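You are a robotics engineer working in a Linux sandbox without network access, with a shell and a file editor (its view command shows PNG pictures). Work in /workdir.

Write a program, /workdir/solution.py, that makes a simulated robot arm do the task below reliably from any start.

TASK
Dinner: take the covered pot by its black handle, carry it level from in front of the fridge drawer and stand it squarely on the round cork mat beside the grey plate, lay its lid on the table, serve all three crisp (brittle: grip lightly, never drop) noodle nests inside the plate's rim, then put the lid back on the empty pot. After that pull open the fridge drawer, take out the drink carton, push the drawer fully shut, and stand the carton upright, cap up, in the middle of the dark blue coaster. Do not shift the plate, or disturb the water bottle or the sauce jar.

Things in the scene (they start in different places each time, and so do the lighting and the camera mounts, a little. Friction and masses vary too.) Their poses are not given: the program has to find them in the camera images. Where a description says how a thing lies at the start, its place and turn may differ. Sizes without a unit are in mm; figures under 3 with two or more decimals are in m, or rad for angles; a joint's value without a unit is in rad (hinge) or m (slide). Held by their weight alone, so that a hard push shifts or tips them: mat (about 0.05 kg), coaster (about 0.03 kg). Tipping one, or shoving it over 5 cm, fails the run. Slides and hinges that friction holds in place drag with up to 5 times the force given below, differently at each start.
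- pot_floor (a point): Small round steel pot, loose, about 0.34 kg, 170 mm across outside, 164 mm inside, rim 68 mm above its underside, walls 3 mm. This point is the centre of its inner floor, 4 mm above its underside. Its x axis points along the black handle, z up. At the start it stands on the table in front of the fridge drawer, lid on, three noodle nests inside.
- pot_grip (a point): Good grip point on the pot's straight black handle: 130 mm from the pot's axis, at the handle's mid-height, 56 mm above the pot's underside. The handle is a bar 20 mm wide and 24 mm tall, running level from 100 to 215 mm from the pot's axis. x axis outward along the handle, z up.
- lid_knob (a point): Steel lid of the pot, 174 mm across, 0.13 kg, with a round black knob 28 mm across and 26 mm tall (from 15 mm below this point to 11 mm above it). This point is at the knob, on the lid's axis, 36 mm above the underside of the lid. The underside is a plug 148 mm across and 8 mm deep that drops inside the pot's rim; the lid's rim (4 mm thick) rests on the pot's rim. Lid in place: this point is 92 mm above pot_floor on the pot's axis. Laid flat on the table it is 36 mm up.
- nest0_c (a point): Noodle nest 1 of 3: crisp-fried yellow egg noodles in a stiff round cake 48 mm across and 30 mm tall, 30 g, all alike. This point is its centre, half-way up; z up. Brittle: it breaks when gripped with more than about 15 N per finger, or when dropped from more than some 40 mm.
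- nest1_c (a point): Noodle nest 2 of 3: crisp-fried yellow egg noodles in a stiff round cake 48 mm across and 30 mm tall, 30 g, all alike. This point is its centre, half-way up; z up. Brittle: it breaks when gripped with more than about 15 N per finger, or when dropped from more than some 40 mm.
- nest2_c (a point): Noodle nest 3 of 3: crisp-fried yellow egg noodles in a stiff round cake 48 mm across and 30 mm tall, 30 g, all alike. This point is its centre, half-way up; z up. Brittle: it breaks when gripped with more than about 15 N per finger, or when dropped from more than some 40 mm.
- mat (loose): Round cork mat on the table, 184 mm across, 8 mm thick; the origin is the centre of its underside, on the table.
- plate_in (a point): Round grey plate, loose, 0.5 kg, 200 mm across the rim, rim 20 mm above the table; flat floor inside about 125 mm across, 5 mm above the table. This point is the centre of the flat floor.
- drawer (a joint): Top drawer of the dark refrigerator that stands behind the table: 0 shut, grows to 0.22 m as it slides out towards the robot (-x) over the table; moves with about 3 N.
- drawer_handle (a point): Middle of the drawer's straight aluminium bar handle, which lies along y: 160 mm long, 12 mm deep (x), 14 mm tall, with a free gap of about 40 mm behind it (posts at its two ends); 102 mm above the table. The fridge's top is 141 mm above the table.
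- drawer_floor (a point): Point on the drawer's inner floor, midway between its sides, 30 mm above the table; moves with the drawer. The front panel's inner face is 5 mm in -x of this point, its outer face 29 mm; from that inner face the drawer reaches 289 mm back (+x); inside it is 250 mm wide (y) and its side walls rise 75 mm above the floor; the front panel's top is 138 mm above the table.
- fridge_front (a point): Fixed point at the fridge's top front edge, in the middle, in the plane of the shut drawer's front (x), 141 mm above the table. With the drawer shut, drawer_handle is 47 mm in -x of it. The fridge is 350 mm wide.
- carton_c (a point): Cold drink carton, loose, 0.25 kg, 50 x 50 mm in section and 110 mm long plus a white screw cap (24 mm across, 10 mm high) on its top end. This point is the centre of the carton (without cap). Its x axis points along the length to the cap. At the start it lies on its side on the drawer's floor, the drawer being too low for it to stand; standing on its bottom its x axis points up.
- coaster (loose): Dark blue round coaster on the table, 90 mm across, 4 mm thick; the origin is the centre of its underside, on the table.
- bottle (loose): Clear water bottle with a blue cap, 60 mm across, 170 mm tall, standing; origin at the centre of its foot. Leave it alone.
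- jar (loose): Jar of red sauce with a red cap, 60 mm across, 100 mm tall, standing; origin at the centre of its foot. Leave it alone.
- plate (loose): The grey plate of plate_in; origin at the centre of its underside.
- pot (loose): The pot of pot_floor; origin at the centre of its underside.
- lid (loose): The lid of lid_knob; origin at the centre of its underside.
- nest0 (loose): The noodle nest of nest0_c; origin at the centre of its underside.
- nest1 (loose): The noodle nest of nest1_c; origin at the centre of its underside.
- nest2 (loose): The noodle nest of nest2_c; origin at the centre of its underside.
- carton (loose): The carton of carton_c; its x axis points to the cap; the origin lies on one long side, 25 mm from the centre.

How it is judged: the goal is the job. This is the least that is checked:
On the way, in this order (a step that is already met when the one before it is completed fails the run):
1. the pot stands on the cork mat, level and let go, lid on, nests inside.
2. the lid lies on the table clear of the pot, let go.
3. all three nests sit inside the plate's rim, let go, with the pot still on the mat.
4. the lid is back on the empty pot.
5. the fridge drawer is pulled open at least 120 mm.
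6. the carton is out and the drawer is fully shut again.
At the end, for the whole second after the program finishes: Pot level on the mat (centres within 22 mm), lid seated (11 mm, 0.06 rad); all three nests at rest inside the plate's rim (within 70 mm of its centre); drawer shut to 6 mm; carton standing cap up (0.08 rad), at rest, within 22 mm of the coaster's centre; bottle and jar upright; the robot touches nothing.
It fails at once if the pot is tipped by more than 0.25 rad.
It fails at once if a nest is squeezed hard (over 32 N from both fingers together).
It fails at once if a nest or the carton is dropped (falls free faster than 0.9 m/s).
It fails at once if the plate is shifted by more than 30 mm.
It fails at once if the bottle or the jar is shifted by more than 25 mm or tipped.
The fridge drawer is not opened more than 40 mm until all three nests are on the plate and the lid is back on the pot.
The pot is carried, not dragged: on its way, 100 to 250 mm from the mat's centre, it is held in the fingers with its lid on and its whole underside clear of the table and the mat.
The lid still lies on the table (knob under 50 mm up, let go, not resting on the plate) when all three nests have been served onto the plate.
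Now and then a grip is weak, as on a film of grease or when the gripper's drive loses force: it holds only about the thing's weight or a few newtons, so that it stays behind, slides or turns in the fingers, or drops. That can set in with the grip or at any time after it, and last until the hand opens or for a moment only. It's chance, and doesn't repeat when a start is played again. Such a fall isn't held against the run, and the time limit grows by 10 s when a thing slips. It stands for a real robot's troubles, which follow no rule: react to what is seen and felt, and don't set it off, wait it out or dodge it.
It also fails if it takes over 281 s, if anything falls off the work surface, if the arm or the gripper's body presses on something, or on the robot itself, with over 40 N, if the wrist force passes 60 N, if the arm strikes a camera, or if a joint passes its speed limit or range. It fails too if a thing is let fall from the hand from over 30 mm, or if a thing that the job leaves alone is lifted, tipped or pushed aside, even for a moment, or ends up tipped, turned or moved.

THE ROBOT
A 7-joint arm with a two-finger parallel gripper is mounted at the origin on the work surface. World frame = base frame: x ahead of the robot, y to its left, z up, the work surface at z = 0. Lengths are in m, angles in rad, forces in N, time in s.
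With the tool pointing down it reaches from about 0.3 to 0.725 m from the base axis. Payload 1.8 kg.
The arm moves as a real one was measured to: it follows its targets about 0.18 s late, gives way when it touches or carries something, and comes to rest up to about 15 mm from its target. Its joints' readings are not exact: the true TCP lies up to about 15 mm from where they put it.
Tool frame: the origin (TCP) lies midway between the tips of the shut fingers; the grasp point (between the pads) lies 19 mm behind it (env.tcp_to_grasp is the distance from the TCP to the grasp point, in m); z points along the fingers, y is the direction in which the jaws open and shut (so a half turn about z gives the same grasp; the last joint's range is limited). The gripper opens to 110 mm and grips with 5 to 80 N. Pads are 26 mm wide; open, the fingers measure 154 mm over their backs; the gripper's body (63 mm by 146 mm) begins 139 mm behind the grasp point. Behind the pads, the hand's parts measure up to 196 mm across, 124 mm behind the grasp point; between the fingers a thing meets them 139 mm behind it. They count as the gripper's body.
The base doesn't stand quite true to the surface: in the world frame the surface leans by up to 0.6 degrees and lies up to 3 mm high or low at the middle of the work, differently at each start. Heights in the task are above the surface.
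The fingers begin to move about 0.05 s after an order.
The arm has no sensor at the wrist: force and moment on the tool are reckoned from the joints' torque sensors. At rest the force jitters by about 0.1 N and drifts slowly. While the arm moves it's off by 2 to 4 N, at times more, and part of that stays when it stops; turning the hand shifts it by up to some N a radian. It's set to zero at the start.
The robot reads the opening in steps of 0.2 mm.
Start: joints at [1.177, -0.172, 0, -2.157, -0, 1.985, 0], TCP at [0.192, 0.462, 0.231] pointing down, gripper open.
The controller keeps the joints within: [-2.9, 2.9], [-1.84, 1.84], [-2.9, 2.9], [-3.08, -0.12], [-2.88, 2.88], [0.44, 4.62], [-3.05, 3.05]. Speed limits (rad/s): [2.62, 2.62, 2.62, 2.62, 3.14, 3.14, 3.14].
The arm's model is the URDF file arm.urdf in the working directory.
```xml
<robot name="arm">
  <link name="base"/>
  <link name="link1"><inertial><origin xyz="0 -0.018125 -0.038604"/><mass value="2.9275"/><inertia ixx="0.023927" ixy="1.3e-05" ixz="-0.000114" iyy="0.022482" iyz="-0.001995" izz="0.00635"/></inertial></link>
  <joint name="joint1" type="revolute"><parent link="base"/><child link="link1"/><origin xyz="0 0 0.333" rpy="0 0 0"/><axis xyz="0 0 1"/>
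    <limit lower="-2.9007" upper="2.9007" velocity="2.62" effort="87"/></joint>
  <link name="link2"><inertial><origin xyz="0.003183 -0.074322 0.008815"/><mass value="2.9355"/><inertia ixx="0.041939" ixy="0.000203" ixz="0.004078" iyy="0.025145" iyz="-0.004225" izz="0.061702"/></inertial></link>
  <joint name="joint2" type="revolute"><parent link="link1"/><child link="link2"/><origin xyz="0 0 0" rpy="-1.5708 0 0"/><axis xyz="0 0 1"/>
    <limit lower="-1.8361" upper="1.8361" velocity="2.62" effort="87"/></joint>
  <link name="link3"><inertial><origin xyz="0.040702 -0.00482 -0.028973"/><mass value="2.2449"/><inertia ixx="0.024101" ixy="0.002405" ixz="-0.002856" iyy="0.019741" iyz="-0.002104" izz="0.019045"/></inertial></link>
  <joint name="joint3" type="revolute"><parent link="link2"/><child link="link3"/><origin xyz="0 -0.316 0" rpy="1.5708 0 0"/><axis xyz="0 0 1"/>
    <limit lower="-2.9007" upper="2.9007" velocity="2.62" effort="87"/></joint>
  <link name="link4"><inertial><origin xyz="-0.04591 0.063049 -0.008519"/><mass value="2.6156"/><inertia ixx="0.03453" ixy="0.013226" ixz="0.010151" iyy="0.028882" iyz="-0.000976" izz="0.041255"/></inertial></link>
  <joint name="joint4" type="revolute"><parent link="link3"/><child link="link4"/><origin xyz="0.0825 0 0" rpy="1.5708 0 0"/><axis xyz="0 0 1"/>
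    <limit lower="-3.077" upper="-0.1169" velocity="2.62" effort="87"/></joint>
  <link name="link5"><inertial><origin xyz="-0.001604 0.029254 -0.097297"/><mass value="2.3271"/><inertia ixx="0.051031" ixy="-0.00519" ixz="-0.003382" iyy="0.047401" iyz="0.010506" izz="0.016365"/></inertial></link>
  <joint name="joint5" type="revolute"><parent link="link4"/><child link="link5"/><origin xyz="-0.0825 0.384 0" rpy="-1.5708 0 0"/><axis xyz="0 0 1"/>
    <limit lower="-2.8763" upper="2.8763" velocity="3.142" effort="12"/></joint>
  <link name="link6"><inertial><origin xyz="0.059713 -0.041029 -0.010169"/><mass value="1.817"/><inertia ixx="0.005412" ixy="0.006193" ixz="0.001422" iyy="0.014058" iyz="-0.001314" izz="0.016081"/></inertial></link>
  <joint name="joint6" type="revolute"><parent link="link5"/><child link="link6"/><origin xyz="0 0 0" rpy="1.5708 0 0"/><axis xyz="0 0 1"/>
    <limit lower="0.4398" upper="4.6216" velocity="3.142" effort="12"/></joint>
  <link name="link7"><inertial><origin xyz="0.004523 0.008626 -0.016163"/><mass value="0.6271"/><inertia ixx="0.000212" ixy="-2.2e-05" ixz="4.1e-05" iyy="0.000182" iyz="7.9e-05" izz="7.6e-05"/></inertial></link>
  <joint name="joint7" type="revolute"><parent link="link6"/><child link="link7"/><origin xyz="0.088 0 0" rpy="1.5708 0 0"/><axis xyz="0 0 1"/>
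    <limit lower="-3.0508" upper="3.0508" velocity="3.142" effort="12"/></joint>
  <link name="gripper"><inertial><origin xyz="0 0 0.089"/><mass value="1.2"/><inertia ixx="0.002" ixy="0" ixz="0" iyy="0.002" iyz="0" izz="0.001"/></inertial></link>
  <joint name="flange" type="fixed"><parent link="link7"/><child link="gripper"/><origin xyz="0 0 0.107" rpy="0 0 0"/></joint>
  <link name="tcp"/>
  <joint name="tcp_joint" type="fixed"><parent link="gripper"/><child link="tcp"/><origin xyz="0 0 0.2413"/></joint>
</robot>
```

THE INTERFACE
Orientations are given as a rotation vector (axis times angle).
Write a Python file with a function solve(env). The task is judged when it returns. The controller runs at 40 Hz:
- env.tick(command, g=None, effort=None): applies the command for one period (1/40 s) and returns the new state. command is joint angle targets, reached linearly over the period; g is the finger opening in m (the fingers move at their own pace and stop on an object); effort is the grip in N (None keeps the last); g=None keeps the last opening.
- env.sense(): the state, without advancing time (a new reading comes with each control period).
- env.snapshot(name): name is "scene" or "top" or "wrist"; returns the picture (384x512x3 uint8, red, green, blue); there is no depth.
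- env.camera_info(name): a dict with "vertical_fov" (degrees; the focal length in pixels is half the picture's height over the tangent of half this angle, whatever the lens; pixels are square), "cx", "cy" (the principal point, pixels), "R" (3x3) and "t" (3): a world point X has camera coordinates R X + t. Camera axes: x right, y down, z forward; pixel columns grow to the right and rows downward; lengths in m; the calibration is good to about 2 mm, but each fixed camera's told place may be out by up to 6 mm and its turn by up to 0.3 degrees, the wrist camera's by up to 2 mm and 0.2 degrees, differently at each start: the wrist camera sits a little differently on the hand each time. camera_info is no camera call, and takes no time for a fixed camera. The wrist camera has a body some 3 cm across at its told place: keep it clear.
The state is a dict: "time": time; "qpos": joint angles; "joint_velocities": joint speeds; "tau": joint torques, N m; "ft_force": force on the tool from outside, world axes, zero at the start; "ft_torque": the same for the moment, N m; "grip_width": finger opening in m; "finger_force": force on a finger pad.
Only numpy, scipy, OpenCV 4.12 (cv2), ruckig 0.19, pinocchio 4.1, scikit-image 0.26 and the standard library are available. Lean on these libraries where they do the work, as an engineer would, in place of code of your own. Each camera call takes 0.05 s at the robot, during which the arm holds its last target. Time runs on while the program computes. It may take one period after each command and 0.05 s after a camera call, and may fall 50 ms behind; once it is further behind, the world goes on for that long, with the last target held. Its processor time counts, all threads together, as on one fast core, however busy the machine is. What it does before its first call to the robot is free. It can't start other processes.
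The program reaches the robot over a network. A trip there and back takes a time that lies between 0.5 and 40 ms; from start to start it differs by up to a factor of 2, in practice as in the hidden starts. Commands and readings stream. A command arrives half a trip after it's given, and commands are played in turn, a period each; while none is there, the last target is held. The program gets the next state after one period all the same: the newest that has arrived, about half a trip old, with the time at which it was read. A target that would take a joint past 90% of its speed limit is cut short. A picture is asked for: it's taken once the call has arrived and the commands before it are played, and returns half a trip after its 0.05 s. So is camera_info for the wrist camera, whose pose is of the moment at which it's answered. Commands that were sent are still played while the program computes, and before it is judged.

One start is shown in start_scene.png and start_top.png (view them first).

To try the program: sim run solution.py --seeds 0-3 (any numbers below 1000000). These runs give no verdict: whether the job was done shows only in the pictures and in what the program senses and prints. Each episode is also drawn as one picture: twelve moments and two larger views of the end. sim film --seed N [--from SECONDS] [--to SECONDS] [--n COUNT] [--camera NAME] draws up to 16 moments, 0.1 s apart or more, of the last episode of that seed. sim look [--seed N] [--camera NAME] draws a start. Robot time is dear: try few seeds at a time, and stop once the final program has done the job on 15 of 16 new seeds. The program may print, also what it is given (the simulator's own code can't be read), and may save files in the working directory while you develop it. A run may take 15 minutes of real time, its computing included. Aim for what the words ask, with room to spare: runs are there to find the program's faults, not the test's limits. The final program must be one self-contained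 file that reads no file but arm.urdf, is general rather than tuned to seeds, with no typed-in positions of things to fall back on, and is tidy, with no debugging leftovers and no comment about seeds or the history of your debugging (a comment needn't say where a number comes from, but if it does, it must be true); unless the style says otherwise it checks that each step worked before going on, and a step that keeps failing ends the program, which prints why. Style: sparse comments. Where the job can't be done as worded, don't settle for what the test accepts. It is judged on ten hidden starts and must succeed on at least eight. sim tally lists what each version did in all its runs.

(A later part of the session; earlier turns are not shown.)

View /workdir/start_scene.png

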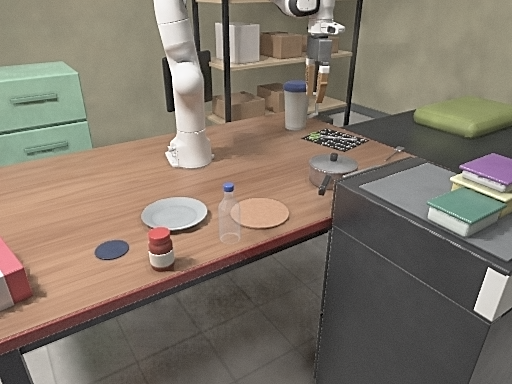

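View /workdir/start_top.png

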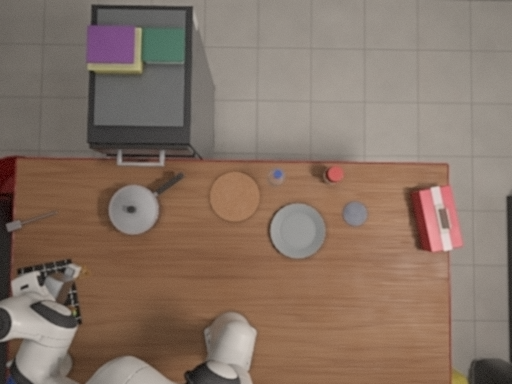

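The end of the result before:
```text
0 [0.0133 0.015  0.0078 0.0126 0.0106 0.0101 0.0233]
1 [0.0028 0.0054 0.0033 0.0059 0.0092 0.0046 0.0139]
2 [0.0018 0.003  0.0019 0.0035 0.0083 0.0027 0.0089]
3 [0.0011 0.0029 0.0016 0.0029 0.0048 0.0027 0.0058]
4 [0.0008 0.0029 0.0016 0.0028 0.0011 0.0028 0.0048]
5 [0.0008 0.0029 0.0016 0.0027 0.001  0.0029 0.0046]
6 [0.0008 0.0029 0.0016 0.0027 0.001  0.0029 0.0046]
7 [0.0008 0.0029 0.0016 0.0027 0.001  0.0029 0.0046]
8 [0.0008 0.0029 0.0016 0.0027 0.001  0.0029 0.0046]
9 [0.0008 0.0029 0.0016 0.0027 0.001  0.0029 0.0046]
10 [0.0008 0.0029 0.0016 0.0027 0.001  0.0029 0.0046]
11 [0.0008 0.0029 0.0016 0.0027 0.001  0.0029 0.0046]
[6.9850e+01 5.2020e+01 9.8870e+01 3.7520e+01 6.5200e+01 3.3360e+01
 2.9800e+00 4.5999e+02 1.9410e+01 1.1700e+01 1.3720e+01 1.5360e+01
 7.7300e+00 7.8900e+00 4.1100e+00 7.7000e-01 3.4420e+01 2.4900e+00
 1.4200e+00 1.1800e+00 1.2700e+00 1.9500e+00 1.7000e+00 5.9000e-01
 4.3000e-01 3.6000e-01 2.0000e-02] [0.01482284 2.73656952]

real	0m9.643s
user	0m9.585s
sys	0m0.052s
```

```bash
cd /workdir; cat > dev/tune.py <<'E'
import sys;sys.path.insert(0,'dev')
from fitplant import *
import itertools
from multiprocessing import Pool
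x=np.load('log/plant.npy')
KQ=np.diag([70,52,99,38,65,33,3.]);KX=np.diag([460]*3+[19.]*3);DQ=np.diag([11.7,13.7,15.4,7.7,7.9,4.1,.8]);DX=np.diag([34.]*3+[2.5]*3);FRI=np.array([1.4,1.2,1.3,1.9,1.5,.6,.43])
q=ik(np.array([.4,.1,.3]),down(0),np.array([.2,0,0,-2.1,0,2.1,.2]))
for i in range(9): q=ik(np.array([.4,.1,.3]),down(0),q)
Q=[q];p=np.array([.4,.1,.3]);yaw=0;ends=[]
for p1,y1,T in [((.5,-.1,.15),.8,1.3),((.5,-.1,.05),.8,1.2),((.504,-.103,.05),.8,.4),((.5,-.1,.15),.8,1),((.6,.3,.2),-1,2),((.6,.3,.1),-1,1.2),((.35,0,.15),0,2),((.35,0,.05),0,1.2)]:
    N=int(T*40);p1=np.array(p1)
    for i in range(1,N+25):
        u=min(i/N,1); u=u**3*(10-15*u+6*u*u); Q.append(ik(p+(p1-p)*u,down(yaw+(y1-yaw)*u),Q[-1]))
    p,yaw=p1,y1; ends.append(len(Q)-2)
Q=np.array(Q); TT=[terms(q) for q in Q]
def run(cfg,show=False):
    al,e0,kp,ki,lag=cfg; rng=np.random.default_rng(0); n=8
    X=np.tile(x,(n,1)); X[:,:18]+=rng.normal(0,.1,(n,18)); X[:,18:25]+=rng.normal(0,.2,(n,7)); dl=rng.uniform(2.2,3.6,n); bias=rng.normal(0,1,(n,7))*[.1,.6,.2,.4,.1,.1,.03]
    q=np.tile(Q[0],(n,1));v=q*0;f=q*0;trim=q*0;C=[q.copy()]*8;E=[];V=[]
    for i in range(len(Q)):
        Mm,J,z=TT[i]; K=KQ+J.T@KX@J; Dm=DQ+J.T@DX@J
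        vr=(Q[i]-Q[max(i-1,0)])/.025; ar=(Q[i]-2*Q[max(i-1,0)]+Q[max(i-2,0)])/.025**2
        e=Q[max(i-lag,0)]-q+rng.normal(0,5e-5,q.shape)
        trim=trim+ki*.025*np.clip(e,-.015,.015)
        s=np.clip((vr*.3+e)/e0,-1,1)
        c=Q[i]+kp*e+trim+np.linalg.solve(K,(Dm@vr+(Mm+np.diag([.36]*4+[.02]*3))@ar+al*FRI*s).T).T
        C.append(c); m=mats(X,*TT[i]); A=np.array(C[-8:])
        for k in range(2):
            u=6+(k+1)/2-dl; a=u.astype(int); cc=A[a,range(n)]+(A[a+1,range(n)]-A[a,range(n)])*(u-a)[:,None]
            q,v,f=sub(q,v,f,cc,*m,.0125,bias[...,None])
        Jt=pin.computeFrameJacobian(M,D,Q[i],F,pin.LOCAL_WORLD_ALIGNED); E.append((q-Q[max(i+1-lag,0)])@Jt.T); V.append(v@Jt[:3].T)
    E=np.array(E); d=np.linalg.norm(E[...,:3],axis=-1)*1000
    if show: plot(np.arange(len(E))*.025,[(str(k),E[:,k,:3]*1000,(-5,5)) for k in range(5)],'m1.png')
    return cfg,d[ends].mean().round(2),d[ends].max().round(2),d.mean().round(2),d.max().round(1),np.abs(E[ends][...,3:]).max().round(4),(np.linalg.norm(np.array(V)[ends],axis=-1).mean()*1000).round(1)
if __name__=='__main__':
    r=Pool(4).map(run,list(itertools.product([.6,.8,.95],[.001,.003,.006],[0,.3],[1,2],[4])))
    for a in sorted(r,key=lambda a:a[1])[:20]: print(*a)
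    run(min(r,key=lambda a:a[1])[0],True)
E
time python3 dev/tune.py
```

View /workdir/m1.png

```text
(0.95, 0.001, 0.3, 2, 4) 1.15 3.32 2.6 12.9 0.0141 2.6
(0.8, 0.001, 0.3, 2, 4) 1.17 3.28 2.59 12.2 0.0153 2.0
(0.6, 0.001, 0.3, 2, 4) 1.26 3.62 2.76 12.6 0.0176 2.1
(0.8, 0.003, 0.3, 2, 4) 1.32 2.9 2.66 12.3 0.0152 1.7
(0.95, 0.003, 0.3, 2, 4) 1.35 3.02 2.68 13.0 0.012 1.5
(0.6, 0.003, 0.3, 2, 4) 1.41 3.69 2.84 12.6 0.0198 2.1
(0.95, 0.001, 0, 2, 4) 1.42 4.48 3.32 16.3 0.0203 4.1
(0.8, 0.001, 0, 2, 4) 1.48 4.95 3.32 16.1 0.0209 4.1
(0.95, 0.001, 0.3, 1, 4) 1.48 4.46 2.84 14.7 0.0118 1.8
(0.95, 0.003, 0.3, 1, 4) 1.58 4.2 2.89 14.7 0.0131 0.8
(0.8, 0.001, 0.3, 1, 4) 1.59 4.49 2.83 13.8 0.0152 1.1
(0.95, 0.006, 0.3, 2, 4) 1.6 2.81 2.81 13.2 0.0125 1.6
(0.8, 0.006, 0.3, 2, 4) 1.64 3.72 2.82 12.5 0.0164 1.6
(0.95, 0.003, 0, 2, 4) 1.66 4.48 3.43 16.3 0.0221 3.4
(0.8, 0.003, 0, 2, 4) 1.67 4.72 3.42 16.3 0.0227 3.9
(0.6, 0.006, 0.3, 2, 4) 1.69 3.46 2.98 12.6 0.0197 2.0
(0.6, 0.001, 0, 2, 4) 1.7 5.43 3.55 16.2 0.0246 4.2
(0.8, 0.003, 0.3, 1, 4) 1.71 4.18 2.87 13.8 0.0169 1.0
(0.95, 0.006, 0.3, 1, 4) 1.76 3.99 2.98 14.7 0.0145 0.9
(0.6, 0.003, 0, 2, 4) 1.8 5.37 3.62 16.4 0.0241 4.3

real	0m3.885s
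user	0m13.072s
sys	0m0.068s
```

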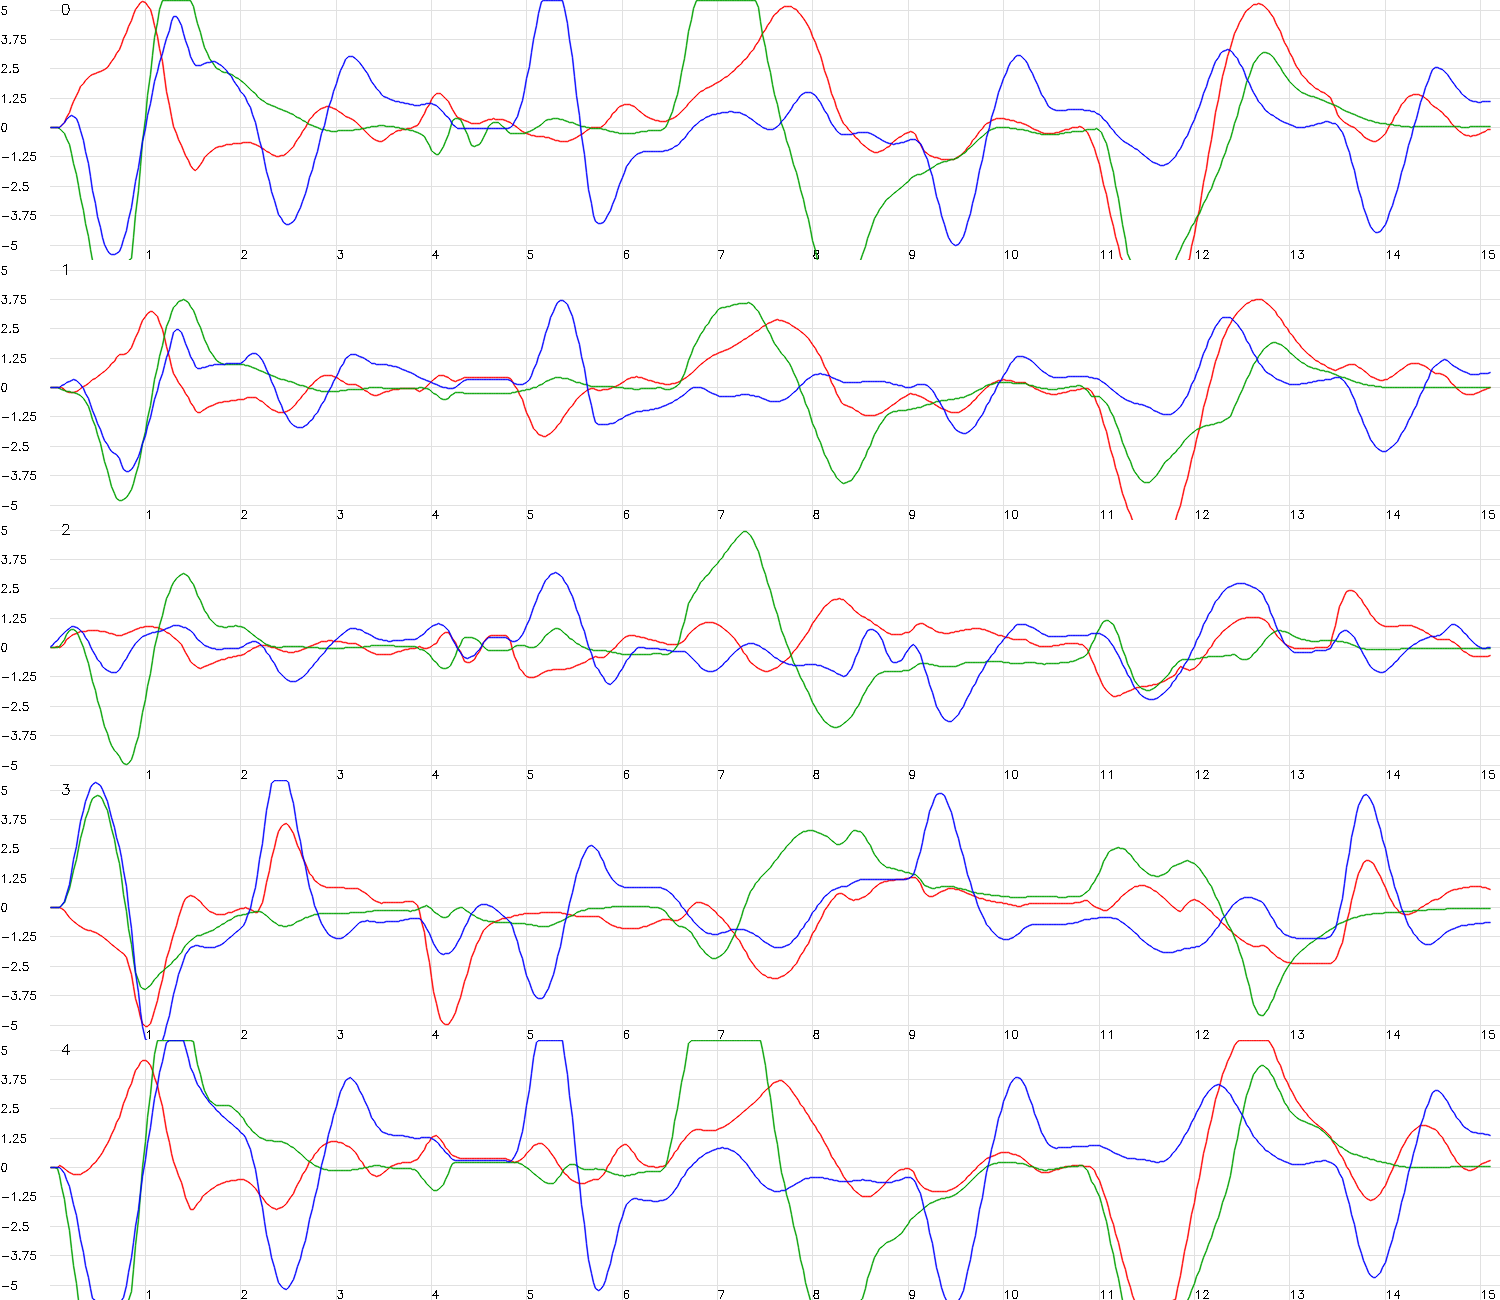

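```bash
cd /workdir; mkdir -p tops; for s in $(seq 0 15); do cp pics/look_$((s+4)).png tops/$s.png; done; time (for s in $(seq 16 47); do f=$(sim look --seed $s --camera top | cut -d' ' -f2); cp $f tops/$s.png; done); cp start_top.png tops/48.png
python3 -c "
import cv2,numpy as np
rows=[]
for s in (0,6,11,48,13,20):
    im=cv2.imread(f'tops/{s}.png')[120:300,60:420]; b,g,r=cv2.GaussianBlur(im.astype(np.float32),(0,0),.8).transpose(2,0,1)
    w=(r-b)/(r+g+b+10); h=(2*g-r-b)/(r+g+b+10); hu=(g-b)/(np.abs(r-b)+10)
    G=lambda a,l,h:np.repeat(np.clip((a-l)/(h-l)*255,0,255).astype(np.uint8)[...,None],3,2)
    rows.append(np.hstack([im,G(w,-.15,.35),G(h,-.12,.04),G(hu,0.1,.7)]))
cv2.imwrite('m0.png',np.vstack(rows))
import pickle
L,S=pickle.load(open('log/probe.pkl','rb'))
import sys;sys.path.insert(0,'dev')
from probe import fk
n,im,ci,s=S[12]; p,R=fk(s['qpos']); f=192/np.tan(np.radians(ci['vertical_fov'])/2); print(s['grip_width'])
for u in [(385,892),(335,915),(300,945),(262,985),(222,1034),(150,1112),(165,1085),(550,1034),(620,1112)]:
    u=np.array([u[0],u[1]-576])/1.5; d=R.T@ci['R'].T@np.r_[(u-[ci['cx'],ci['cy']])/f,1]; o=R.T@(-ci['R'].T@ci['t']-p)
    print(u.round(),((o+d*(0.013-o[0])/d[0])*1000).round(1))
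"
```

View /workdir/m0.png

```text
0.000436
[257. 211.] [13.  -1.3 -6.5]
[223. 226.] [ 13.  -20.4 -37.7]
[200. 246.] [ 13.  -28.9 -67.6]
[175. 273.] [ 13.  -34.5 -95.9]
[148. 305.] [  13.   -37.9 -119.9]
[100. 357.] [  13.   -42.8 -144.8]
[110. 339.] [  13.   -43.3 -137.5]
[367. 305.] [  13.    36.1 -119.8]
[413. 357.] [  13.    40.7 -144.7]

real	1m10.311s
user	0m0.848s
sys	0m0.279s
```

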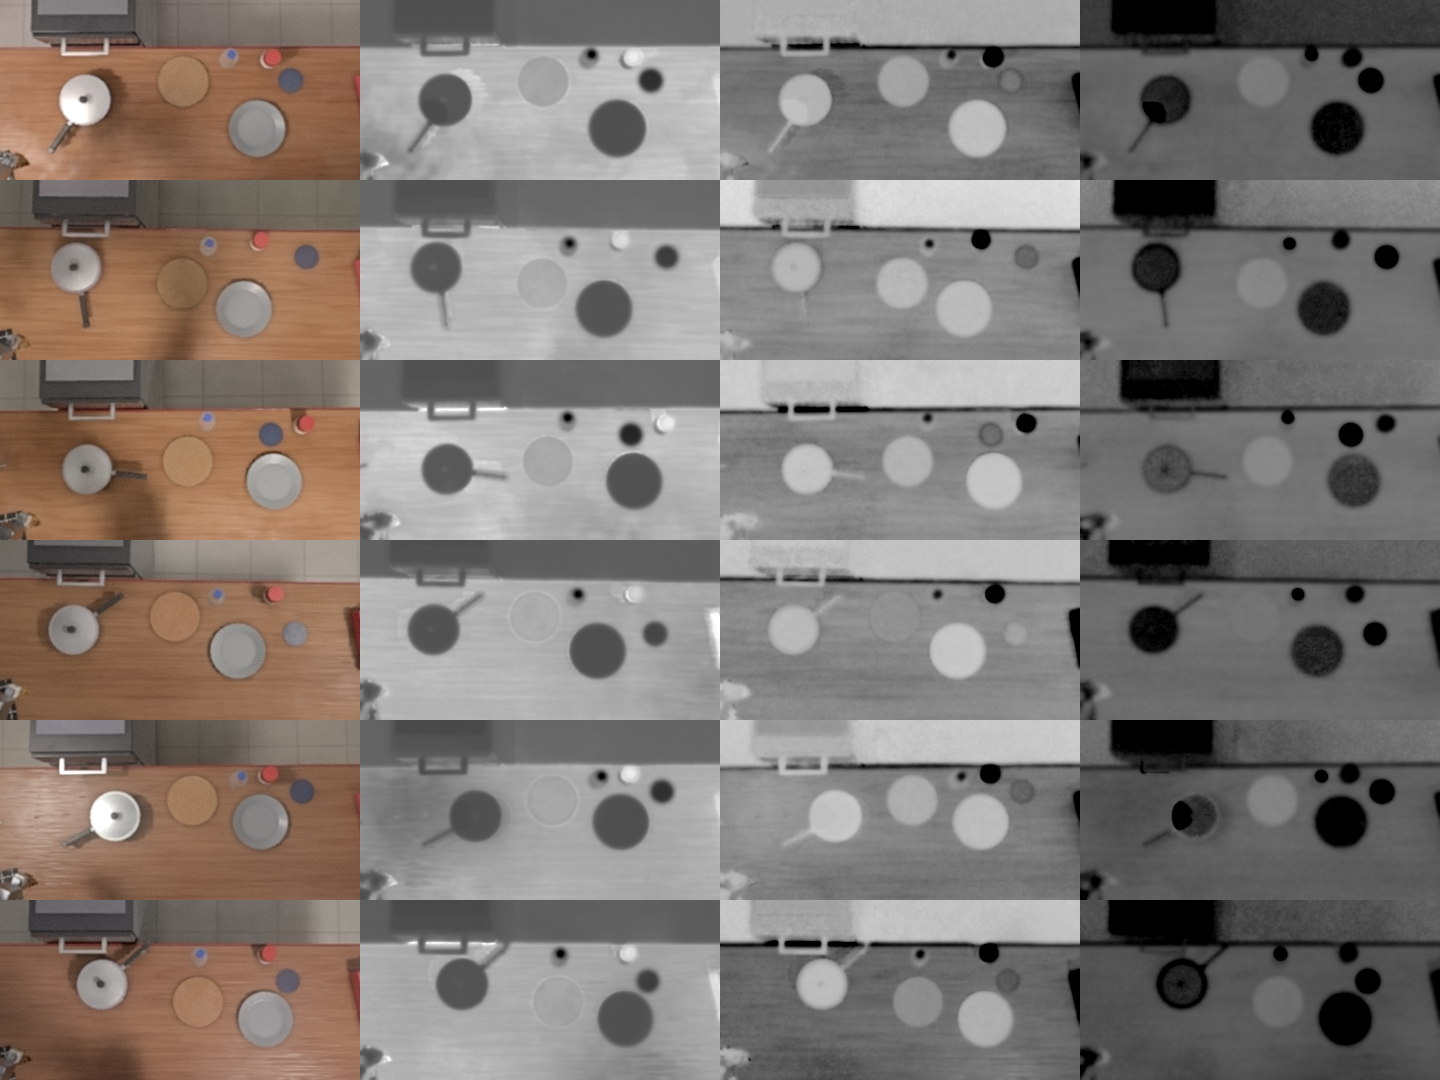

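```bash
cd /workdir; cat > dev/a_core.py <<'E'
"""Serve the noodles from the pot, then fetch the drink from the fridge drawer.

Hand poses are [x, y, z, yaw, lean] of the finger tips: yaw is the heading of the camera's side
of the hand, and lean swings the tips towards that side. The top camera finds things roughly;
the wrist camera measures each one from close by, which cancels the joints' reading errors.
"""
from collections import deque
from itertools import product

import cv2
import numpy as np
import pinocchio as pin
from ruckig import InputParameter, Ruckig, Trajectory
from scipy.ndimage import gaussian_filter1d
from scipy.optimize import least_squares

DT = 0.025
TRIES = 5
UP = np.array([0.0, 0.0, 1.0])
OPEN = 0.108

POT_R, POT_INNER_R, POT_RIM, POT_FLOOR = 0.085, 0.082, 0.068, 0.004
HANDLE_FROM, HANDLE_TO, HANDLE_Z, HANDLE_W = 0.100, 0.215, 0.056, 0.020
LID_R, LID_RIM, LID_ON_POT = 0.087, 0.012, 0.060
KNOB_R, KNOB_TOP = 0.014, 0.047
NEST_R, NEST_H = 0.024, 0.030
MAT_R, MAT_H = 0.092, 0.008
PLATE_R, PLATE_RIM, PLATE_FLOOR = 0.100, 0.020, 0.005
COASTER_R, COASTER_H = 0.045, 0.004
BOTTLE_H, JAR_H, BOTTLE_R = 0.170, 0.100, 0.030
BAR_Z, BAR_L, BAR_W, BAR_TO_FRONT = 0.102, 0.160, 0.012, 0.047
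FRIDGE_H, FRIDGE_W = 0.141, 0.350
DRAWER_TRAVEL, DRAWER_FLOOR, DRAWER_W, DRAWER_WALL, PANEL_T = 0.220, 0.030, 0.250, 0.105, 0.024
CARTON_W, CARTON_L, CAP_R, CAP_H = 0.050, 0.110, 0.012, 0.010


class Failed(Exception):
    """The job cannot go on."""


class Retry(Exception):
    """This attempt at a step went wrong; look again and repeat it."""


def unit(angle):
    return np.stack([np.cos(angle), np.sin(angle), np.zeros_like(angle, float)], -1)


def wrap(angle):
    return (angle + np.pi) % (2 * np.pi) - np.pi


def bearing(p):
    return np.arctan2(p[..., 1], p[..., 0])


def span(a, b=np.zeros(2)):
    """Distance seen from above."""
    return np.linalg.norm(np.asarray(a)[..., :2] - np.asarray(b)[..., :2], axis=-1)


def pose(p, yaw, lean=0.0):
    return np.r_[p[:3], yaw, lean]


def raised(hand, dz):
    return hand + [0, 0, dz, 0, 0]


def rotation(hand):
    return pin.rpy.rpyToMatrix(np.pi, -hand[4], hand[3])


def near_yaw(yaw, p):
    """The turn of yaw that keeps the last joint nearest its middle at place p."""
    return bearing(p) + wrap(yaw - bearing(p))


def swing(a, b, u):
    """Poses from a to b, passing round the base rather than across it."""
    u = np.asarray(u)
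    out = a + (b - a) * u[:, None]
    turn = bearing(a) + (bearing(b) - bearing(a)) * u
    out[:, :2] = unit(turn)[:, :2] * (span(a) + (span(b) - span(a)) * u)[:, None]
    return out


# ---------------------------------------------------------------- arm

class Arm:
    """Follows hand poses, making up for the soft controller's lag and the joints' friction."""

    # Identified from recorded motions of this arm.
    JOINT_K = np.diag([70, 52, 99, 38, 65, 33, 3.0])
    JOINT_D = np.diag([11.7, 13.7, 15.4, 7.7, 7.9, 4.1, 0.8])
    FLANGE_K = np.diag([460.0] * 3 + [19.0] * 3)
    FLANGE_D = np.diag([34.0] * 3 + [2.5] * 3)
    ROTOR = np.diag([0.36] * 4 + [0.02] * 3)
    FRICTION = np.array([1.4, 1.2, 1.3, 1.9, 1.5, 0.6, 0.43])
    LOW = np.array([-2.9, -1.84, -2.9, -3.08, -2.88, 0.44, -3.05]) + 0.02
    HIGH = np.array([2.9, 1.84, 2.9, -0.12, 2.88, 4.62, 3.05]) - 0.02

    def __init__(self, env):
        self.env = env
        self.model = pin.buildModelFromUrdf("arm.urdf")
        self.data = self.model.createData()
        self.tcp, self.flange = (self.model.getFrameId(n) for n in ("tcp", "gripper"))
        self.state = env.sense()
        self.refs = deque([np.array(self.state["qpos"])] * 4, 4)
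        self.forces = deque([np.zeros(6)] * 12, 12)
        p, R = self.frame()
        self.hand = pose(p, bearing(R[:, 0]))
        self.trim = np.zeros(7)
        self.trimming = True
        self.opening, self.effort = OPEN, 20.0

    def frame(self, q=None):
        pin.framesForwardKinematics(self.model, self.data, np.array(self.state["qpos"]) if q is None else q)
        placed = self.data.oMf[self.tcp]
        return placed.translation.copy(), placed.rotation.copy()

    @property
    def tip(self):
        return self.frame()[0]

    @property
    def width(self):
        return self.state["grip_width"]

    def wrench(self, count=4):
        return np.mean(list(self.forces)[-count:], 0)

    def jacobian(self, q, frame):
        return pin.computeFrameJacobian(self.model, self.data, q, frame, pin.LOCAL_WORLD_ALIGNED)

    def joints(self, hand, q):
        """One tracking step of inverse kinematics; the elbow swings out only to spare the last joint."""
        drift = np.zeros(7)
        drift[2] = -0.03 * q[2]
        drift[6] = -0.6 * (q[6] - np.clip(q[6], -2.8, 2.8))
        goal = rotation(hand)
        for _ in range(3):
            p, R = self.frame(q)
            J = self.jacobian(q, self.tcp)
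            error = np.r_[hand[:3] - p, pin.log3(goal @ R.T)] - J @ drift
            q = q + drift + J.T @ np.linalg.solve(J @ J.T + 1e-5 * np.eye(6), error)
            drift = np.zeros(7)
        return q

    def step(self, hand=None):
        if hand is not None:
            self.hand = hand
        q = np.clip(self.joints(self.hand, self.refs[-1]), self.LOW, self.HIGH)
        v = (q - self.refs[-1]) / DT
        a = np.clip((q - 2 * self.refs[-1] + self.refs[-2]) / DT ** 2, -5, 5)
        error = 0.4 * self.refs[0] + 0.6 * self.refs[1] - self.state["qpos"]
        self.refs.append(q)
        if self.trimming:
            self.trim += 2.0 * DT * np.clip(error, -0.015, 0.015) / (1 + (v[:4] @ v[:4]) / 0.3 ** 2)
            self.trim = np.clip(self.trim, -0.06, 0.06)
        J = self.jacobian(q, self.flange)
        mass = pin.crba(self.model, self.data, q)
        torque = ((np.triu(mass) + np.triu(mass, 1).T + self.ROTOR) @ a
                  + (self.JOINT_D + J.T @ self.FLANGE_D @ J) @ v
                  + 0.8 * self.FRICTION * np.clip((0.3 * v + error) / 0.002, -1, 1))
        command = q + 0.3 * error + self.trim + np.linalg.solve(self.JOINT_K + J.T @ self.FLANGE_K @ J, torque)
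        self.state = self.env.tick(np.clip(command, self.LOW, self.HIGH), self.opening, self.effort)
        self.forces.append(np.r_[self.state["ft_force"], self.state["ft_torque"]])

    def wait(self, seconds):
        for _ in range(round(seconds / DT)):
            self.step()

    def settle(self, tolerance=0.0015, limit=1.2):
        self.wait(0.1)
        for _ in range(round(limit / DT)):
            before = self.tip
            self.step()
            if np.linalg.norm(self.tip - self.hand[:3]) < tolerance and np.linalg.norm(self.tip - before) < 0.0002:
                return

    @staticmethod
    def timing(length, speed, accel):
        limits, profile = InputParameter(1), Trajectory(1)
        limits.target_position = [length]
        limits.max_velocity, limits.max_acceleration, limits.max_jerk = [speed], [accel], [5 * accel]
        Ruckig(1).calculate(limits, profile)
        count = int(profile.duration / DT) + 1
        return np.array([profile.at_time(t)[0][0] for t in np.linspace(0, profile.duration, count + 1)]) / length

    def move(self, *goals, speed=0.35, accel=0.9, arc=False, stop=None):
        """Pass through the goals with rounded corners. Brakes and returns True if stop() comes true."""
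        steps, at = np.zeros((0, 5)), self.hand
        for goal in goals:
            change = goal - at
            length = np.linalg.norm(change * [1, 1, 1, 0.22, 0.35])
            if length < 1e-4:
                continue
            u = self.timing(length, speed, accel)
            leg = np.diff(swing(at, goal, u) if arc else at + change * u[:, None], axis=0)
            shared = min(10, len(steps) // 2, len(leg) // 2)
            steps = np.vstack([steps, np.zeros((len(leg) - shared, 5))])
            steps[-len(leg):] += leg
            at = goal
        path = self.hand + np.cumsum(steps, 0)
        for i, hand in enumerate(path):
            self.step(hand)
            if stop and stop():
                brake = 2 + int(np.linalg.norm(steps[i, :3]) / DT / (1.5 * DT))
                for share in np.linspace(1, 0, brake + 1)[1:]:
                    self.step(self.hand + share * steps[i])
                return True
        return False

    def probe(self, goal, force, speed=0.03):
        """Move straight to the goal, or until something pushes back. Returns whether it did."""
        heading = (goal - self.hand)[:3] / np.linalg.norm((goal - self.hand)[:3])
        rest = self.wrench(12)[:3]

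        def blocked():
            return (rest - self.wrench()[:3]) @ heading > force

        touched = self.move(goal, speed=speed, stop=blocked)
        for _ in range(0 if touched else 8):
            self.step()
            touched = touched or blocked()
        if touched:
            self.move(self.hand + np.r_[heading * ((self.tip - self.hand[:3]) @ heading), 0, 0])
        return touched

    def jaws(self, opening, speed):
        start = self.width
        for self.opening in np.linspace(start, opening, int(abs(opening - start) / speed / DT) + 2)[1:]:
            self.step()

    def grip(self, size, effort, speed=0.06):
        """Close gently on a thing of the given size; returns whether it is between the fingers."""
        self.effort = min(effort, 15.0)
        self.jaws(size - 0.006, speed)
        self.opening = 0.0
        self.wait(0.1)
        for self.effort in np.linspace(self.effort, effort, 8):
            self.step()
        return self.holds(size)

    def holds(self, size):
        return abs(self.width - size) < 0.007

    def release(self, opening, speed=0.06):
        self.jaws(opening, speed)
        self.wait(0.15)
        self.effort = 20.0


# ---------------------------------------------------------------- clearance

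def finger_thickness(height):
    return np.interp(height, [0, 0.02, 0.04, 0.07, 0.143], [0.008, 0.016, 0.022, 0.029, 0.043])


def grid(*axes):
    return np.stack(np.meshgrid(*axes, indexing="ij"), -1).reshape(-1, len(axes))


def hand_points(opening):
    """Points on the fingers, body, camera and wrist, in the tool frame."""
    x, side, back, height = grid([-0.013, 0, 0.013], [-1, 1], [0, 1], np.linspace(0, 0.143, 14)).T
    fingers = np.c_[x, side * (opening / 2 + back * finger_thickness(height)), -height]
    body = grid([-0.032, 0, 0.032], np.linspace(-0.098, 0.098, 9), [-0.143, -0.18, -0.22])
    camera = grid([0.06, 0.1], [-0.025, 0.025], [-0.2, -0.24])
    wrist = np.vstack([unit(np.linspace(0, 6, 10)) * 0.06 - UP * z for z in (0.26, 0.33)])
    return np.vstack([fingers, body, camera, wrist])


def post(centre, radius, top):
    """Distance from an upright cylinder."""
    return lambda p: np.maximum(span(p, centre) - radius, p[..., 2] - top)


def tube(centre, inner, outer, top):
    return lambda p: np.maximum(np.abs(span(p, centre) - (inner + outer) / 2) - (outer - inner) / 2, p[..., 2] - top)


def block(centre, length, breadth, top, yaw=0.0):
    def distance(p):
        along, across = (np.abs((p - centre) @ unit(yaw + turn)) for turn in (0, np.pi / 2))
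        return np.maximum(np.maximum(along - length / 2, across - breadth / 2), p[..., 2] - top)
    return distance


def placed(points, hands):
    return np.vstack([points @ rotation(hand).T + hand[:3] for hand in np.atleast_2d(hands)])


def clearance(points, obstacles):
    return min(distance(points).min() for distance in obstacles)


def rim_points(centre, radius, count=24):
    return centre + radius * unit(np.linspace(0, 2 * np.pi, count, endpoint=False))


E
cat > dev/b_vision.py <<'E'
# ---------------------------------------------------------------- vision

class View:
    """A picture with its camera. Colour channels: warmth, greenness, log brightness."""

    def __init__(self, image, lens, R, origin):
        self.image, self.R, self.origin = image, R, origin
        self.focal = image.shape[0] / 2 / np.tan(np.radians(lens["vertical_fov"]) / 2)
        self.middle = np.array([lens["cx"], lens["cy"]])
        r, g, b = cv2.split(cv2.GaussianBlur(image.astype(np.float32), (0, 0), 0.7))
        total = r + g + b + 10
        self.colour = cv2.merge([(r - b) / total, (2 * g - r - b) / total, np.log(total / 384)])
        self.lab = cv2.cvtColor(image.astype(np.float32) / 255, cv2.COLOR_RGB2Lab) * np.float32([0.5, 1, 1])
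        self.clear = np.ones(image.shape[:2], np.float32)

    def hide_hand(self, tip, R, opening):
        for side in (-1, 1):
            x, back, height = grid([-0.015, 0.015], [0, 1], [0, 0.02, 0.04, 0.07, 0.11, 0.143, 0.17]).T
            finger = np.c_[x, side * (opening / 2 - 0.002 + back * (finger_thickness(height) + 0.002)), -height]
            cv2.fillConvexPoly(self.clear, cv2.convexHull(self.project(finger @ R.T + tip).astype(np.int32)), 0)
        self.clear[-20:] = 0

    def project(self, points):
        local = (points - self.origin) @ self.R.T
        return local[..., :2] / np.maximum(local[..., 2:], 0.01) * self.focal + self.middle

    def lift(self, pixels, point, normal=UP):
        """Where the pixels' rays meet the plane through the point."""
        rays = np.concatenate([(pixels - self.middle) / self.focal, np.ones_like(pixels[..., :1])], -1) @ self.R
        return self.origin + rays * ((point - self.origin) @ normal / (rays @ normal))[..., None]

    def at_height(self, point, z):
        return self.lift(self.project(point), z * UP)

    def sample(self, layer, points):
        """Values of a picture-sized layer at a 2-D array of world points; zero outside the picture."""
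        return cv2.remap(layer, self.project(points).astype(np.float32), None, cv2.INTER_LINEAR)


class Plan:
    """A square of a view, redrawn from straight above at the height of its centre. Rows run along x."""

    def __init__(self, view, centre, half, cell):
        offsets = np.arange(-round(half / cell), round(half / cell) + 1) * cell
        self.cell = cell
        self.points = (centre + grid(offsets, offsets, [0.0])).reshape(len(offsets), -1, 3)
        self.colour = view.sample(view.colour, self.points)
        self.clear = view.sample(view.clear, self.points) > 0.99
        self.warm, self.green, self.light = cv2.split(self.colour)

    def offsets(self, reach):
        steps = np.arange(-int(reach / self.cell) - 1, int(reach / self.cell) + 2) * self.cell
        return np.meshgrid(steps, steps, indexing="ij")

    def mean(self, layer, kernel):
        return cv2.filter2D(layer.astype(np.float32), -1, (kernel / kernel.sum()).astype(np.float32))

    def band(self, layer, inner, outer):
        r = np.hypot(*self.offsets(outer))
        return self.mean(layer, (r >= inner) & (r <= outer))

    def patch(self, layer, x0, x1, y0, y1):
        """Mean over x0 < x < x1 and y0 < |y| < y1, around every cell."""
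        x, y = self.offsets(max(abs(x0), abs(x1), y1))
        return self.mean(layer, (x >= x0) & (x <= x1) & (np.abs(y) >= y0) & (np.abs(y) <= y1))

    def spot(self, layer, radius):
        return self.band(layer, 0, 0.85 * radius) - self.band(layer, 1.15 * radius, 1.7 * radius)

    def ring(self, radius):
        """How well the edges round every cell follow a circle: 1 for a whole one, 0 for none."""
        scaled = cv2.GaussianBlur(self.colour * np.float32([25, 50, 10]), (0, 0), 1.0)
        gx, gy = (cv2.Sobel(scaled, -1, *order) / 8 for order in ((0, 1), (1, 0)))
        xx, yy, xy = ((a * b).sum(-1) for a, b in ((gx, gx), (gy, gy), (gx, gy)))
        weight = cv2.erode(self.clear.astype(np.uint8), np.ones((5, 5))) / (xx + yy + 0.05)
        x, y = self.offsets(radius + 3 * self.cell)
        rim = np.exp(-0.5 * ((np.hypot(x, y) - radius) / self.cell) ** 2)
        twice = 2 * np.arctan2(y, x)
        return sum(cv2.filter2D((edge * weight).astype(np.float32), -1, (rim * wave / rim.sum()).astype(np.float32),
                                borderType=cv2.BORDER_CONSTANT)
                   for edge, wave in ((xx - yy, np.cos(twice)), (2 * xy, np.sin(twice))))

    def best(self, score, allowed=True):
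        score = np.where(allowed, score, -np.inf)
        index = np.unravel_index(score.argmax(), score.shape)
        return self.points[index].copy(), score[index]


def fit_circle(view, centre, radius, windows=(0.008, 0.004, 0.003), normal=UP, free_height=True):
    """Centre of a circular edge of known radius, and the share of the circle that was seen on it."""
    angles = np.linspace(0, 2 * np.pi, 120, endpoint=False)
    spokes = unit(angles) - np.outer(unit(angles) @ normal, normal)
    spokes /= np.linalg.norm(spokes, axis=1, keepdims=True)
    for window in windows:
        reach = np.arange(-window, window + 1e-6, 0.0004)
        points = centre + spokes[:, None] * (radius + reach)[:, None]
        seen = view.sample(view.clear, points).min(1) > 0.99
        if seen.sum() < 30:
            return centre, 0.0
        slope = np.linalg.norm(gaussian_filter1d(view.sample(view.lab, points), 1.5, axis=1, order=1), axis=-1)
        pixels = view.project(points[np.arange(len(angles)), slope.argmax(1)][seen])

        def misfit(c):
            c = c if free_height else np.r_[c[:2], centre[2]]
            return np.linalg.norm(view.lift(pixels, c, normal) - c, axis=1) - radius

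        fit = least_squares(misfit, centre, loss="cauchy", f_scale=window / 5, x_scale=0.01, max_nfev=12)
        centre = fit.x
    return centre, np.sum(np.abs(fit.fun) < 0.0012) / len(angles)


def find_circle(view, guess, radius, reach=0.04):
    """Centre of a level circular edge near the guess, or None."""
    plan = Plan(view, guess, radius + reach + 0.01, 0.0025)
    centre, _ = plan.best(plan.ring(radius), span(plan.points, guess) < reach)
    centre, share = fit_circle(view, centre, radius)
    return centre if share > 0.3 and abs(centre[2] - guess[2]) < 0.03 else None


def handle_heading(view, pot, around=0.0, spread=np.pi):
    """Direction of the black handle from a pot whose underside's centre is given."""
    angles = around + np.linspace(-spread, spread, 240)
    along = pot + HANDLE_Z * UP + unit(angles)[:, None] * np.linspace(0.106, 0.195, 30)[:, None]
    blackness = -view.colour[..., 0] / 0.1 - view.colour[..., 2] / 0.6

    def strip(offsets):
        points = [along + unit(angles + np.pi / 2)[:, None] * offset for offset in offsets]
        return (np.mean([view.sample(blackness, p) for p in points], 0),
                np.min([view.sample(view.clear, p) for p in points], 0))

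    (middle, a), (left, b), (right, c) = (strip(np.linspace(*ends, 7)) for ends in
                                          ((-0.01, 0.01), (0.011, 0.02), (-0.02, -0.011)))
    weight = a * b * c
    score = (np.clip(middle - (left + right) / 2 - np.abs(left - right) / 4, -1, 3) * weight).sum(1) / (weight.sum(1) + 3)
    return wrap(angles[gaussian_filter1d(score, 2).argmax()])


def bar_score(plan):
    """How much every cell looks like the middle of the drawer's grey bar, seen against the table."""
    warm = np.clip(plan.warm, 0.03, 0.16)
    bar = plan.patch(warm, -0.005, 0.005, 0, 0.078)
    front = plan.patch(warm, -0.02, -0.009, 0, 0.078)
    ends = plan.patch(warm, -0.005, 0.012, 0.085, 0.105)
    posts = plan.patch(warm, 0.006, 0.02, 0.068, 0.08)
    return np.minimum(front, ends) - bar + 0.5 * (ends - posts)


def survey(view):
    """Rough places of everything, at table height, from the top camera."""
    def search(name, height, score, least):
        plan = Plan(view, np.array([0.4, 0, height]), 0.72, 0.004)
        allowed = plan.clear & (plan.points[..., 0] > 0.2) & (np.abs(span(plan.points) - 0.56) < 0.26)
        for other in found.values():
            allowed &= span(plan.points, other) > 0.055
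        place, value = plan.best(score(plan), allowed)
        if value < least:
            raise Failed(f"the {name} is not to be seen")
        found[name] = place * [1, 1, 0]

    def grey(plan, radius):
        return -np.clip(plan.spot(plan.warm, radius), -0.1, 0) / 0.1

    found = {}
    search("pot", LID_ON_POT + LID_RIM, lambda p: p.ring(LID_R) + grey(p, LID_R)
           + np.clip(p.band(p.light, 0.03, 0.06) - cv2.erode(p.band(p.light, 0, 0.008), np.ones((7, 7))), 0, 0.5), 1.3)
    search("plate", PLATE_RIM, lambda p: p.ring(PLATE_R) + grey(p, PLATE_R), 1.1)
    search("mat", MAT_H, lambda p: p.ring(MAT_R) * (p.band(p.warm, 0, 0.08) > 0.1), 0.2)
    search("coaster", COASTER_H, lambda p: p.ring(COASTER_R) - p.spot(p.warm, COASTER_R) / 0.2, 0.9)
    search("bottle", BOTTLE_H, lambda p: -p.spot(p.warm, 0.014) - p.band(p.warm, 0, 0.012), 0.1)
    search("jar", JAR_H, lambda p: p.ring(BOTTLE_R) * 0.1 - p.spot(p.green, BOTTLE_R), 0.1)
    search("bar", BAR_Z, bar_score, 0.04)
    return found


E
cat > dev/t_survey.py <<'E'
import pickle,time,sys
exec(open('dev/a_core.py').read()+open('dev/b_vision.py').read())
L,S=pickle.load(open('log/probe.pkl','rb')); ci=S[0][2]
ob=Plan.best; vals=[]
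def best(s,*a):
    r=ob(s,*a); vals.append(r[1]); return r
Plan.best=best
H=dict(pot=.072,plate=.02,mat=.008,coaster=.004,bottle=.17,jar=.1,bar=.102); ims=[];V=[];P=[]
for s in range(49):
    im=cv2.imread(f'tops/{s}.png'); v=View(im[...,::-1].copy(),ci,ci['R'],-ci['R'].T@ci['t']); t=time.process_time(); vals.clear()
    try: f=survey(v)
    except Failed as e: print(s,e,vals); continue
    h=handle_heading(v,f['pot']); t=time.process_time()-t; V.append(list(vals)); P.append([f[k][:2] for k in H])
    for k,(n,p) in enumerate(f.items()): cv2.putText(im,n[:2],tuple(int(a) for a in v.project(p+H[n]*UP)),0,.35,(0,255,0)); cv2.circle(im,tuple(int(a) for a in v.project(p+H[n]*UP)),1,(0,255,255),-1)
    cv2.circle(im,tuple(int(a) for a in v.project(f['pot']+.056*UP+.21*unit(h))),2,(255,255,0),-1)
    ims.append(im[140:290,80:410])
print(t,np.min(V,0),np.max(V,0)); print(np.min(P,0).T,np.max(P,0).T,sep='\n')
while len(ims)%5: ims.append(ims[0]*0)
cv2.imwrite('m0.png',np.vstack([np.hstack(ims[i:i+5]) for i in range(0,len(ims),5)]))
E
python3 dev/t_survey.py
```

View /workdir/m0.png

```text
0.4314132639999997 [2.3683276  1.8851001  0.47680482 1.6416187  0.22151092 0.20045963
 0.10671562] [2.4631584  1.9574413  0.8775637  2.325265   0.36801463 0.35281792
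 0.18185769]
[[ 0.316  0.296  0.416  0.368  0.532  0.476  0.572]
 [ 0.188 -0.364 -0.104 -0.532 -0.26  -0.476  0.276]]
[[ 0.516  0.48   0.532  0.552  0.592  0.6    0.632]
 [ 0.4   -0.18   0.056 -0.312  0.008 -0.192  0.344]]
```

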